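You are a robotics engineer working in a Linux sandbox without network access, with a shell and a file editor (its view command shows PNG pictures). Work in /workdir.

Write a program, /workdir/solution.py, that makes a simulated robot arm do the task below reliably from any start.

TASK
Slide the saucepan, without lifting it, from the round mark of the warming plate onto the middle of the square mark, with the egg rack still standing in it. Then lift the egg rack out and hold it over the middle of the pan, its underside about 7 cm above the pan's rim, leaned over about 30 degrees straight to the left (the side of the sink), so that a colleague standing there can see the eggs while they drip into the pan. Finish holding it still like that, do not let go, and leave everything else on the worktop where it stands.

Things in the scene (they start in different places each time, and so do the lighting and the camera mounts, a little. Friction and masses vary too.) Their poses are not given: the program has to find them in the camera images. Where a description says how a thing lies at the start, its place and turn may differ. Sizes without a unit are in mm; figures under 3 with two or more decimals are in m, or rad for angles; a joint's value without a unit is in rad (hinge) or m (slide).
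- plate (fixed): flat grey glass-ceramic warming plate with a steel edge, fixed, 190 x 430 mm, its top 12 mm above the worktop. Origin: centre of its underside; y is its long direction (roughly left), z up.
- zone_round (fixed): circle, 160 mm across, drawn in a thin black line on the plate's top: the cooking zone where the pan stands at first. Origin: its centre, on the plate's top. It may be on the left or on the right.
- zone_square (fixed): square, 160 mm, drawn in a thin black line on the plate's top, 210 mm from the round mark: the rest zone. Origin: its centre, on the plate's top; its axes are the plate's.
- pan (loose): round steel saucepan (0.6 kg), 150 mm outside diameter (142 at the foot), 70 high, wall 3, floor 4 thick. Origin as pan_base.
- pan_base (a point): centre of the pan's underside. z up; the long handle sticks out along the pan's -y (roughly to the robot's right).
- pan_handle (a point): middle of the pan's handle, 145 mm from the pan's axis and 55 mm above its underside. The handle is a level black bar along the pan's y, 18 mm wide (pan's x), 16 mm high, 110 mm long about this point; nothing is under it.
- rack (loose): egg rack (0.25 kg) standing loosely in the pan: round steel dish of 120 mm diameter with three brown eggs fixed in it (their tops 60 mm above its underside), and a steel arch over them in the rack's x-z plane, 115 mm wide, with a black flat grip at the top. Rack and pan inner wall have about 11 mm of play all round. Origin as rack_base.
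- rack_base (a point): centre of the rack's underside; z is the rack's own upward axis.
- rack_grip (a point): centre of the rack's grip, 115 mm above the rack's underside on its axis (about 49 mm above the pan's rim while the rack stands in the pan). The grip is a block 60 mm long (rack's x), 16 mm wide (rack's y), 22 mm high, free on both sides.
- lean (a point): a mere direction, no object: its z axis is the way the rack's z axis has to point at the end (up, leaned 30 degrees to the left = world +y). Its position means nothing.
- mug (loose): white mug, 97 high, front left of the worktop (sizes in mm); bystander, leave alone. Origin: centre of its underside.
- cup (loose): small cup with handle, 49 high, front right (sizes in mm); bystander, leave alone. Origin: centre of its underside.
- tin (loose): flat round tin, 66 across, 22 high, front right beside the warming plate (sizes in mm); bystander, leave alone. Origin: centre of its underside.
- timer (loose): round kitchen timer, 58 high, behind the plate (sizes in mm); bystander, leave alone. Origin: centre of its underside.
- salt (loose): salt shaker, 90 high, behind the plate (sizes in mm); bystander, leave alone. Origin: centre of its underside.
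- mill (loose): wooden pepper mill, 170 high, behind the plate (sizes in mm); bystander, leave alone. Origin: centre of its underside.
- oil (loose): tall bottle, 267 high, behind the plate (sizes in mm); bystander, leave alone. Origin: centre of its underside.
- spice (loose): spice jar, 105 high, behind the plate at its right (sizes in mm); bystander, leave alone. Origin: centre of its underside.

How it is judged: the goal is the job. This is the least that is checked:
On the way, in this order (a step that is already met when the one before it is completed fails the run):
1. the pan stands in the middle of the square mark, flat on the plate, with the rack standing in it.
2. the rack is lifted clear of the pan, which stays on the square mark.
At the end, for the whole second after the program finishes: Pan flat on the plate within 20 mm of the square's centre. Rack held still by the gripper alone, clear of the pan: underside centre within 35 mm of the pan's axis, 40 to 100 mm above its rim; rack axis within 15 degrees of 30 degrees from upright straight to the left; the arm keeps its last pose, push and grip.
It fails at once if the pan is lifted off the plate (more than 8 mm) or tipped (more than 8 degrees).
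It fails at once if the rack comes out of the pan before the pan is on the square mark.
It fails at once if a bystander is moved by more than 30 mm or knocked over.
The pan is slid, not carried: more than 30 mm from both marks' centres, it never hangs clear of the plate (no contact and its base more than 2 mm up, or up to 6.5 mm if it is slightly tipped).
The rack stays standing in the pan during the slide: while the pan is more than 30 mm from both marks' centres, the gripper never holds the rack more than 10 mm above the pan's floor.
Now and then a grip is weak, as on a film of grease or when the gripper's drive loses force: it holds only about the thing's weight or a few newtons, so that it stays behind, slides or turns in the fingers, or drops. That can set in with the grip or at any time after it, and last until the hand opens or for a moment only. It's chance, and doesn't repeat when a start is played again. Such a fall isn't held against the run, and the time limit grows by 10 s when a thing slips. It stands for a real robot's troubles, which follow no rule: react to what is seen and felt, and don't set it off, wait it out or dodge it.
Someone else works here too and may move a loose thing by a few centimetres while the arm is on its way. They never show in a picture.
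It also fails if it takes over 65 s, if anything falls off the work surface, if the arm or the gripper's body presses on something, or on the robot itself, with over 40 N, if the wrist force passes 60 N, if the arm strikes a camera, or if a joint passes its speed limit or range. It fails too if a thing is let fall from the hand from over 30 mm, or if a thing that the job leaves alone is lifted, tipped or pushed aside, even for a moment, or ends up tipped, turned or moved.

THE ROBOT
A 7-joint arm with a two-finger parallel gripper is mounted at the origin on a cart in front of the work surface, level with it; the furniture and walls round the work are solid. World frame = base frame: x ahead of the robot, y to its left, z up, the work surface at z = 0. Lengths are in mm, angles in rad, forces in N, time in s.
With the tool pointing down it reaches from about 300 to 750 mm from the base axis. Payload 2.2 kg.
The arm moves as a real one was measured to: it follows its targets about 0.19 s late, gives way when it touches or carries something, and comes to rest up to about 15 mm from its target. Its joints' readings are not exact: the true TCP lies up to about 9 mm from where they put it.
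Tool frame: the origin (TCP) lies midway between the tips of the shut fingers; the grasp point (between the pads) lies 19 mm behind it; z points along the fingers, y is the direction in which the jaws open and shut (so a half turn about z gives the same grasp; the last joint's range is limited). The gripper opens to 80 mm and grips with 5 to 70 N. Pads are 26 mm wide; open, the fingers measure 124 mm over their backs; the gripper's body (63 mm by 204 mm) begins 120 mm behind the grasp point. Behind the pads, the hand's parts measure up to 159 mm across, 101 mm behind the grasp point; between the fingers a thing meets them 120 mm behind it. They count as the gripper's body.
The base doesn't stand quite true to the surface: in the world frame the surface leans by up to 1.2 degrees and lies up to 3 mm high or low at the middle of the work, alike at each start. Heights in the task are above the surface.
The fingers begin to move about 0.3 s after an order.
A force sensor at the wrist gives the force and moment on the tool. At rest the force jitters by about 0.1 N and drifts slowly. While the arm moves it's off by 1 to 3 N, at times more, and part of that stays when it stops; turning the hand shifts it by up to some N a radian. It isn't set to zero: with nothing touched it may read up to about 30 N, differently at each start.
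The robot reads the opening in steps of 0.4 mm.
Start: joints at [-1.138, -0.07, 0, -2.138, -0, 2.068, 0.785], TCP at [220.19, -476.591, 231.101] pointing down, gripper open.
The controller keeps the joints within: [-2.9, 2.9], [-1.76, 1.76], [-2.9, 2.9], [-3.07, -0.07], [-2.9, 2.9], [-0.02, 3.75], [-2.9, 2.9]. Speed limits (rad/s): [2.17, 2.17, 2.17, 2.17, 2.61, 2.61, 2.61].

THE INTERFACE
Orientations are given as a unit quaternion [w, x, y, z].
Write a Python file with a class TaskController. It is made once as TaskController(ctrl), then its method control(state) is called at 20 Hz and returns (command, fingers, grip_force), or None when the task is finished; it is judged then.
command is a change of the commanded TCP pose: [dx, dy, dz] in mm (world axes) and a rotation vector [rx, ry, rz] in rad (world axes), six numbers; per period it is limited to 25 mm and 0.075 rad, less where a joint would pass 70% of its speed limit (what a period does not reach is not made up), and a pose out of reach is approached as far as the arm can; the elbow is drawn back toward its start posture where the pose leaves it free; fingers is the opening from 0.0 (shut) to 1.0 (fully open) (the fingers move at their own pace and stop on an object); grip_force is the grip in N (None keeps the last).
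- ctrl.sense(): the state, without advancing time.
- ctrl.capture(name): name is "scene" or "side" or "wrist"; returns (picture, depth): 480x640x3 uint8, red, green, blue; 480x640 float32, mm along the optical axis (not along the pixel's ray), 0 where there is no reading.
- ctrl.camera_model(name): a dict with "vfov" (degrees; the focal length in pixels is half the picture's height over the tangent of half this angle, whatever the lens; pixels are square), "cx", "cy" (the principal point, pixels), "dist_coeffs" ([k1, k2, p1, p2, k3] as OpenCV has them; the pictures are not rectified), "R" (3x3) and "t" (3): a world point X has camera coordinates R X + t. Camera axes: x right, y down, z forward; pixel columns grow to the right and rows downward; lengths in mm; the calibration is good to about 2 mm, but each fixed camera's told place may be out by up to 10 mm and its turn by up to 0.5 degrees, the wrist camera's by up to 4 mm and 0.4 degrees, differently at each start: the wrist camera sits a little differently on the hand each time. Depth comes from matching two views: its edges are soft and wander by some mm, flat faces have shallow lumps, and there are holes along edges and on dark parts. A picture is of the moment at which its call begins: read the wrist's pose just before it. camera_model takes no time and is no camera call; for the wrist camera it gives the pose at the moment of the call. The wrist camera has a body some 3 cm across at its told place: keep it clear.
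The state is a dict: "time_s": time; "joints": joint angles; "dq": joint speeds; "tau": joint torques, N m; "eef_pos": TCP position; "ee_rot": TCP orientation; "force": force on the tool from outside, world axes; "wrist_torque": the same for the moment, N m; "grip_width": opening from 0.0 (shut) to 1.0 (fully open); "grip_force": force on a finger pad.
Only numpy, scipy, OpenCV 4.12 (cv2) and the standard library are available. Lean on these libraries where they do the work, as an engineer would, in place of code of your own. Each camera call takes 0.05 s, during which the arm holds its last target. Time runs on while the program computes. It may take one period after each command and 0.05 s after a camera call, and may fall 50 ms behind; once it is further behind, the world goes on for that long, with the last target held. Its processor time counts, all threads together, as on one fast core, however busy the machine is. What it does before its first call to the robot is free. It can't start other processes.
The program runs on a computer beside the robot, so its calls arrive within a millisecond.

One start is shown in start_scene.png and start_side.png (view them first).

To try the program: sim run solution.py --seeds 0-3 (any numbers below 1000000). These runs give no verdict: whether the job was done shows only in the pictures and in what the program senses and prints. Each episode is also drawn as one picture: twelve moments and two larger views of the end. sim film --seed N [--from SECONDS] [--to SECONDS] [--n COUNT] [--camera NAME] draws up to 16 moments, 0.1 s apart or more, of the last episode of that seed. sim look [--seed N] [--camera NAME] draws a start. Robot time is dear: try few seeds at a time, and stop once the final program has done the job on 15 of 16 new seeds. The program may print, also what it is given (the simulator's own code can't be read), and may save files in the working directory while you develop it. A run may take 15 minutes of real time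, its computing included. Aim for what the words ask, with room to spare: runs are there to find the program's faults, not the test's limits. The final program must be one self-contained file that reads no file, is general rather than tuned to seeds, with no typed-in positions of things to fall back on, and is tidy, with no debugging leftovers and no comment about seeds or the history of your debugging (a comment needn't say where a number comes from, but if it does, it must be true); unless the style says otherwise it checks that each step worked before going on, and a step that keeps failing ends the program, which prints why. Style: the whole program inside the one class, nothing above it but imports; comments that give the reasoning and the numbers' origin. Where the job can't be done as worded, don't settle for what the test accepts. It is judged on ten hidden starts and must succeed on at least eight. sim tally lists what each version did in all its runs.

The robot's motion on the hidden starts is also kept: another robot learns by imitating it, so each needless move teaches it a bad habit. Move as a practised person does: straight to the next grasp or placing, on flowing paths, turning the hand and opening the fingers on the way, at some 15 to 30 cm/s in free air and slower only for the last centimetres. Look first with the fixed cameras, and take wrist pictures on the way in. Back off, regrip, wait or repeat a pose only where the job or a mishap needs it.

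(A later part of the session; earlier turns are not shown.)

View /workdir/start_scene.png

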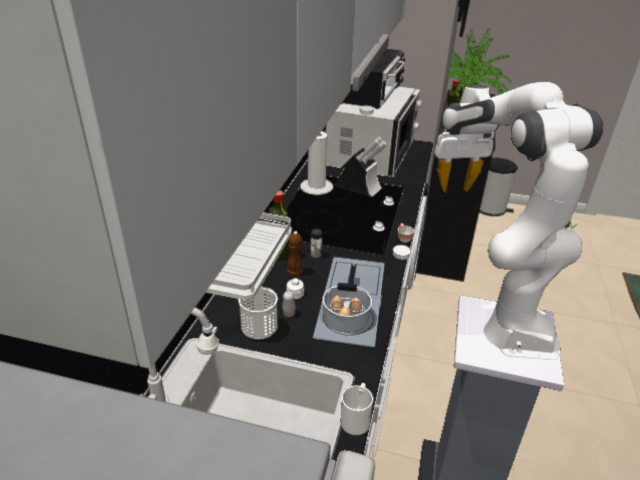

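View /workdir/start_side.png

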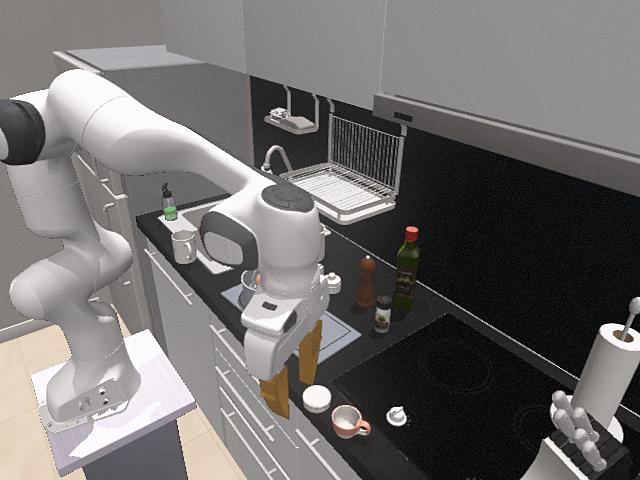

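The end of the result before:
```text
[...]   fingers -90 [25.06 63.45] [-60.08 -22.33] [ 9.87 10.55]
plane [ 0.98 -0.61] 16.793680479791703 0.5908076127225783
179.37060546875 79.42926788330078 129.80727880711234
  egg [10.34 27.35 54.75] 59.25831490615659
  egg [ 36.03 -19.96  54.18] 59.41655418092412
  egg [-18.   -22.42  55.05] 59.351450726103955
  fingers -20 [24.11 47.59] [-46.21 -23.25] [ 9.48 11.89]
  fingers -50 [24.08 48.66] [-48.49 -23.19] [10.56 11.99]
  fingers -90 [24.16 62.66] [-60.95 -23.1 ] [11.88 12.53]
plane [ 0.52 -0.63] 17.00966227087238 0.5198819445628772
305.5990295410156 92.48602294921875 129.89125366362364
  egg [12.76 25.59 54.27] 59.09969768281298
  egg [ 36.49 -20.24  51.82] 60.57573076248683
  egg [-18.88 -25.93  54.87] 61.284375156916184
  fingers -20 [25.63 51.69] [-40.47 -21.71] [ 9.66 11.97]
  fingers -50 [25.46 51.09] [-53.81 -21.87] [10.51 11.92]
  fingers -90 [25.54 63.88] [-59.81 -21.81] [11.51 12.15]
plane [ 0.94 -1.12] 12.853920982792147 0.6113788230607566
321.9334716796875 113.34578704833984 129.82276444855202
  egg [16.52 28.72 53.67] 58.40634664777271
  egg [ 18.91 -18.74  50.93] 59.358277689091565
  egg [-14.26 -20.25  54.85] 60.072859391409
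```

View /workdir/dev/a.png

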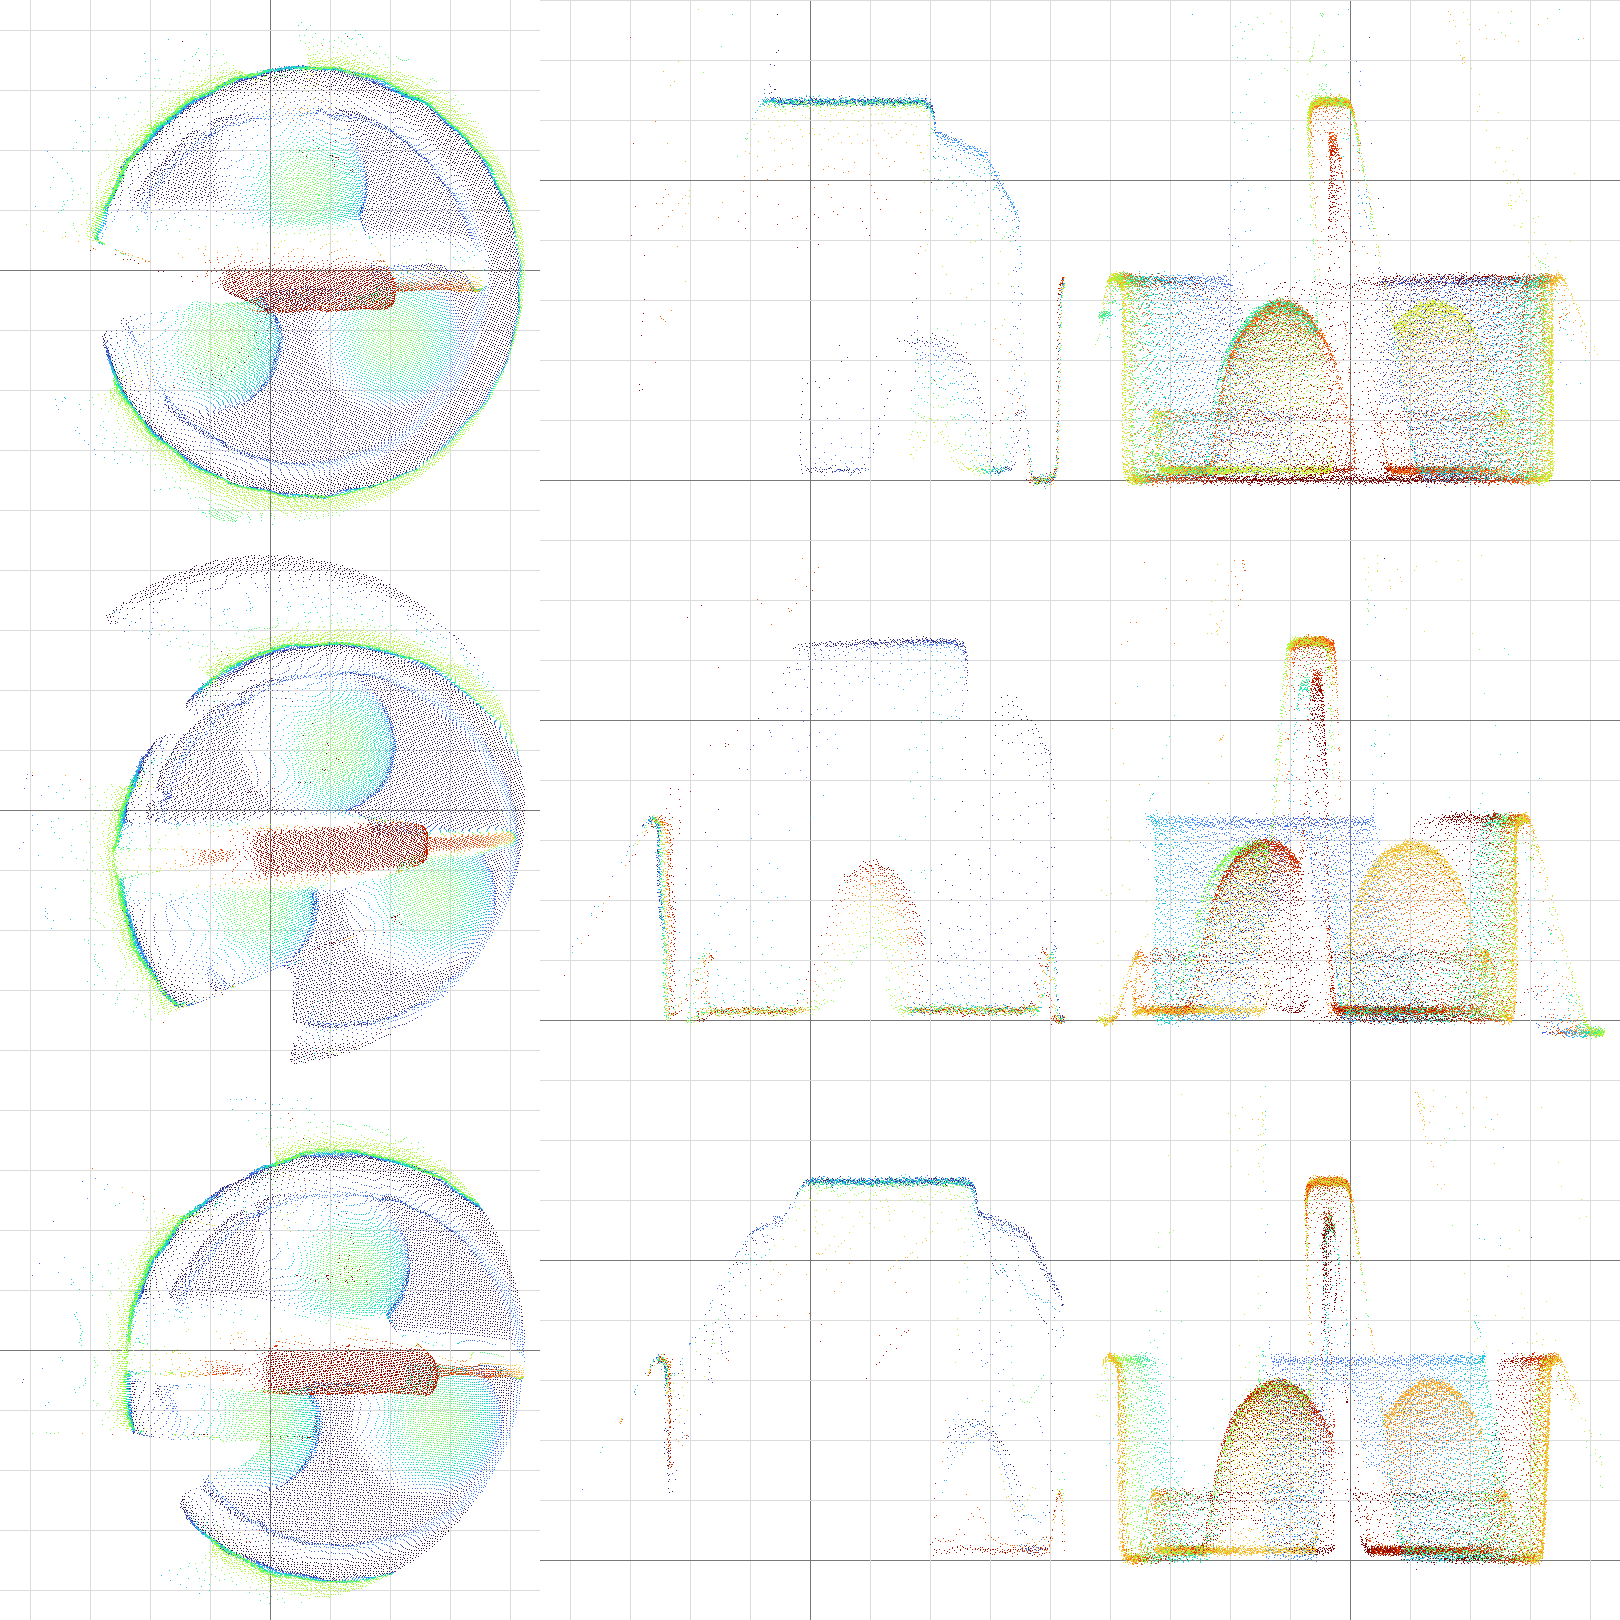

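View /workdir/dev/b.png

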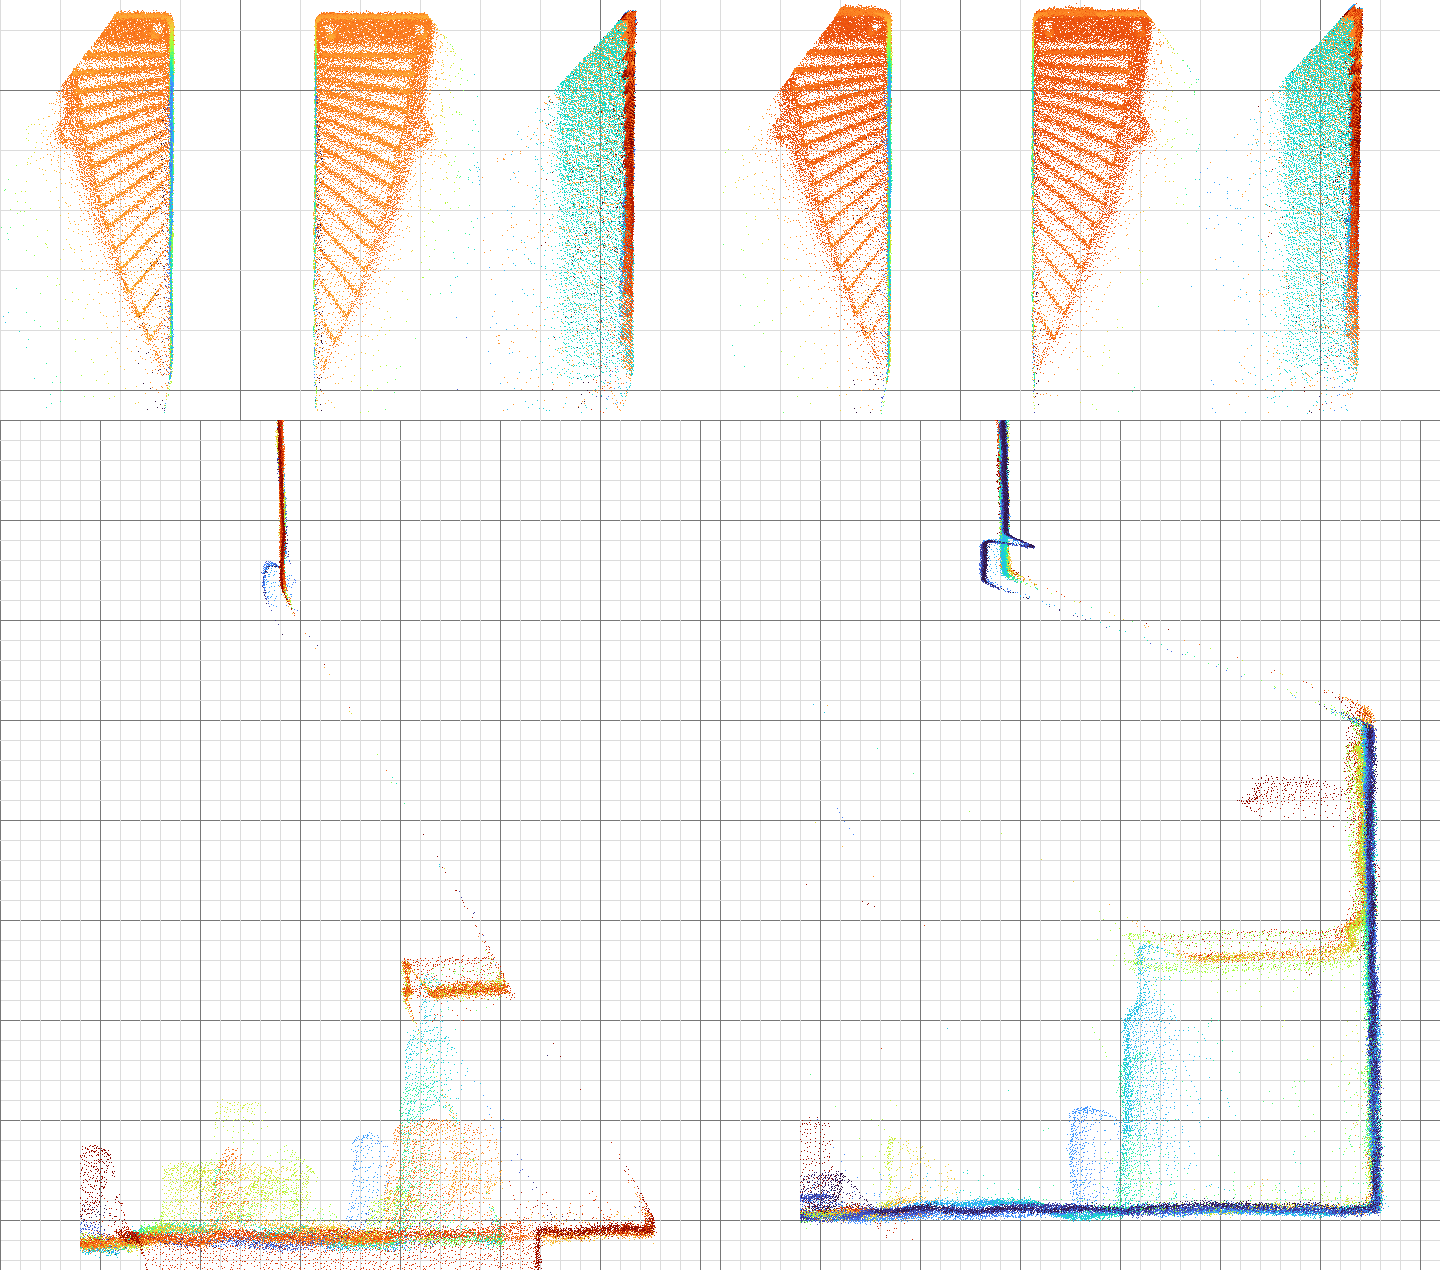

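```bash
cd /workdir; cat > dev/v2.py <<'E'
exec(open('dev/v.py').read().split('rows=[]')[0])
log,pics=pickle.load(open('dev/p_528_-129.pkl','rb')); rows=[]
for i,(n,st,m,im,dp) in enumerate(pics):
    if n!='side':continue
    Ps=[cloud(m,dp)[dp>0],cloud(pics[i-1][2],pics[i-1][4])[pics[i-1][4]>0]]
    P=np.vstack(Ps); P=P[(abs(P[:,1])<450)&(P[:,0]>200)&(P[:,0]<750)]; print(st['eef_pos'],st['joints'])
    Q=P[P[:,0]<640]
    rows.append(np.vstack([scat(P[:,0],P[:,2],cm(P[:,1],-450,450),(200,800),(-20,800),1),scat(Q[:,1],Q[:,2],cm(Q[:,0],300,640),(-400,200),(-20,800),1)]))
cv2.imwrite('dev/a.png',np.hstack(rows))
E
python3 dev/v2.py
```

View /workdir/dev/a.png

```text
[ 525.   -271.18  197.19] [-0.69  0.16  0.22 -1.95 -0.03  2.1   1.89]
[ 528.42 -133.33  186.35] [-0.39  0.05  0.15 -2.11 -0.03  2.14  0.57]
[529.1  -78.08 226.21] [-0.08 -0.01  0.17 -2.14 -0.55  2.02  1.14]
```

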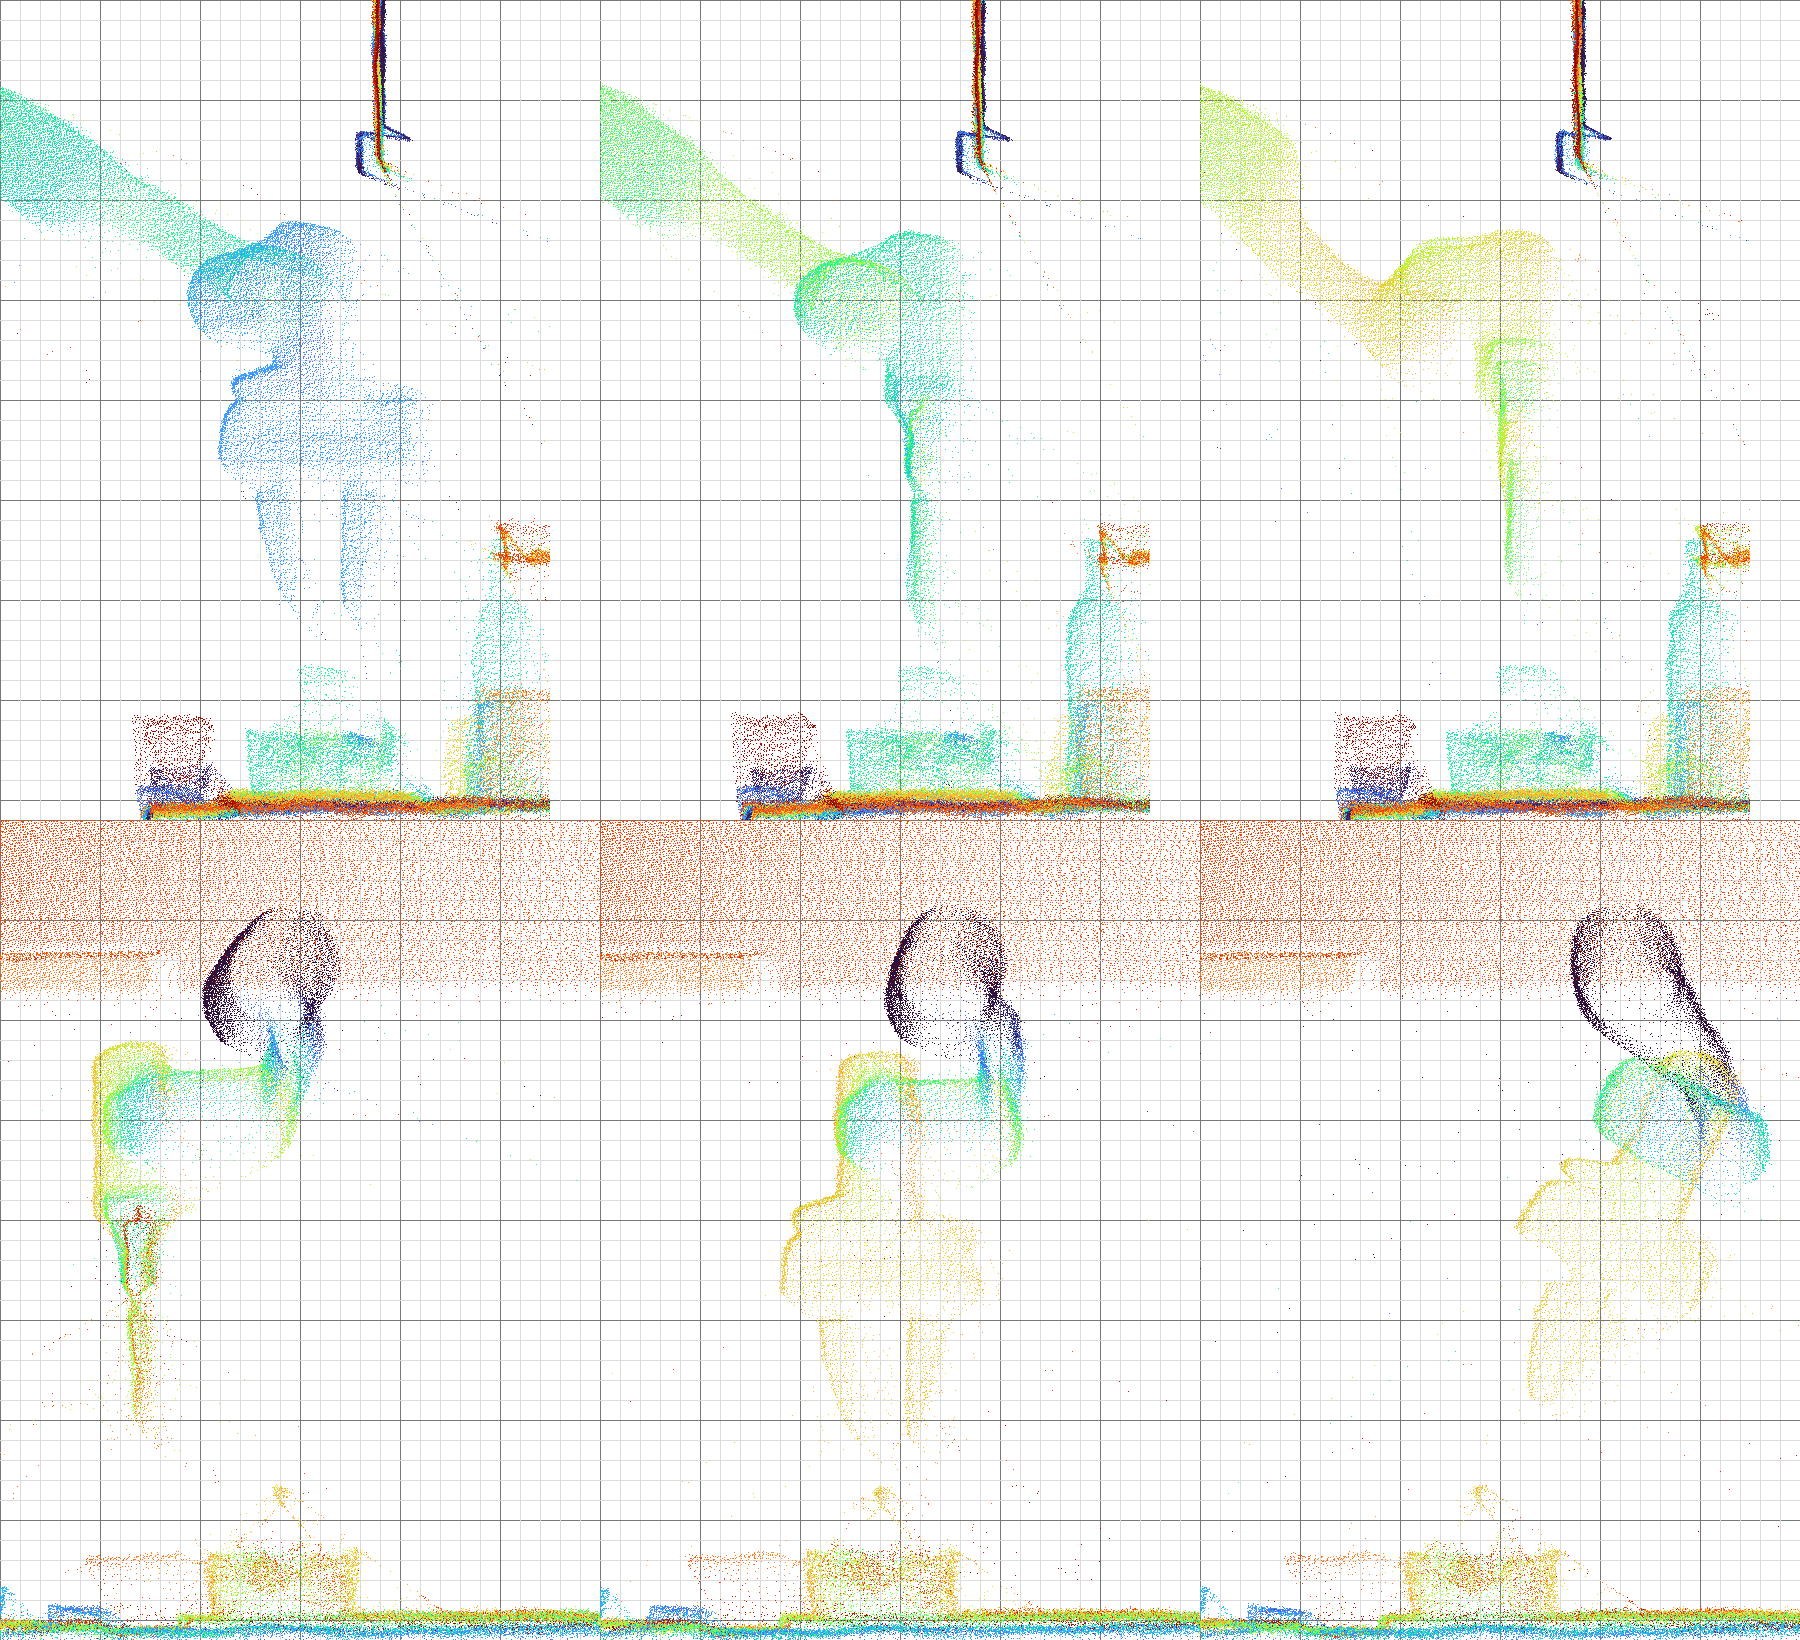

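```bash
cd /workdir; cat > dev/v3.py <<'E'
import pickle,glob,numpy as np
from scipy.optimize import nnls
np.set_printoptions(precision=2,suppress=True,linewidth=200)
for ax in range(3):
  A=[];b=[]
  for f in glob.glob('dev/p_*.pkl'):
    log,_=pickle.load(open(f,'rb')); t=np.array([l[0]['time_s'] for l in log]); q=np.array([l[1] for l in log]); p=np.array([l[0]['eef_pos'] for l in log])
    tc=np.r_[t[1:]-.05,t[-1]]
    for i in range(1,len(t)):
        k=np.clip(np.searchsorted(tc,t[i]-np.arange(1,11)*.05+.01)-1,0,None); A.append(q[k,ax]-p[i,ax])
  A=np.array(A); w=np.linalg.lstsq(np.vstack([A,1e4*np.ones(10)]),np.r_[np.zeros(len(A)),1e4],rcond=None)[0]; w2=nnls(np.vstack([A,1e4*np.ones(10)]),np.r_[np.zeros(len(A)),1e4])[0]
  print(w2,(A@w2).std(),w2@np.arange(1,11)*.05, A[:,2:6].mean(1).std(),A[:,2:5].mean(1).std(),A[:,1:6].mean(1).std())
E
python3 dev/v3.py
```

```text
[0.19 0.   0.07 0.3  0.22 0.   0.   0.   0.   0.23] 4.196535429606392 0.24722358554456603 4.4334093642553665 5.013732616260306 4.968733293193429
[0.   0.   0.   0.25 0.72 0.03 0.   0.   0.   0.  ] 3.0383506606364383 0.23891194949694183 3.4780668645176807 4.79173387490325 4.865410285771834
[0.   0.   0.   0.   0.39 0.59 0.   0.   0.   0.02] 2.0714758143095935 0.28479904999936606 3.3754755288666507 4.326422333561616 4.316932656200421
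```

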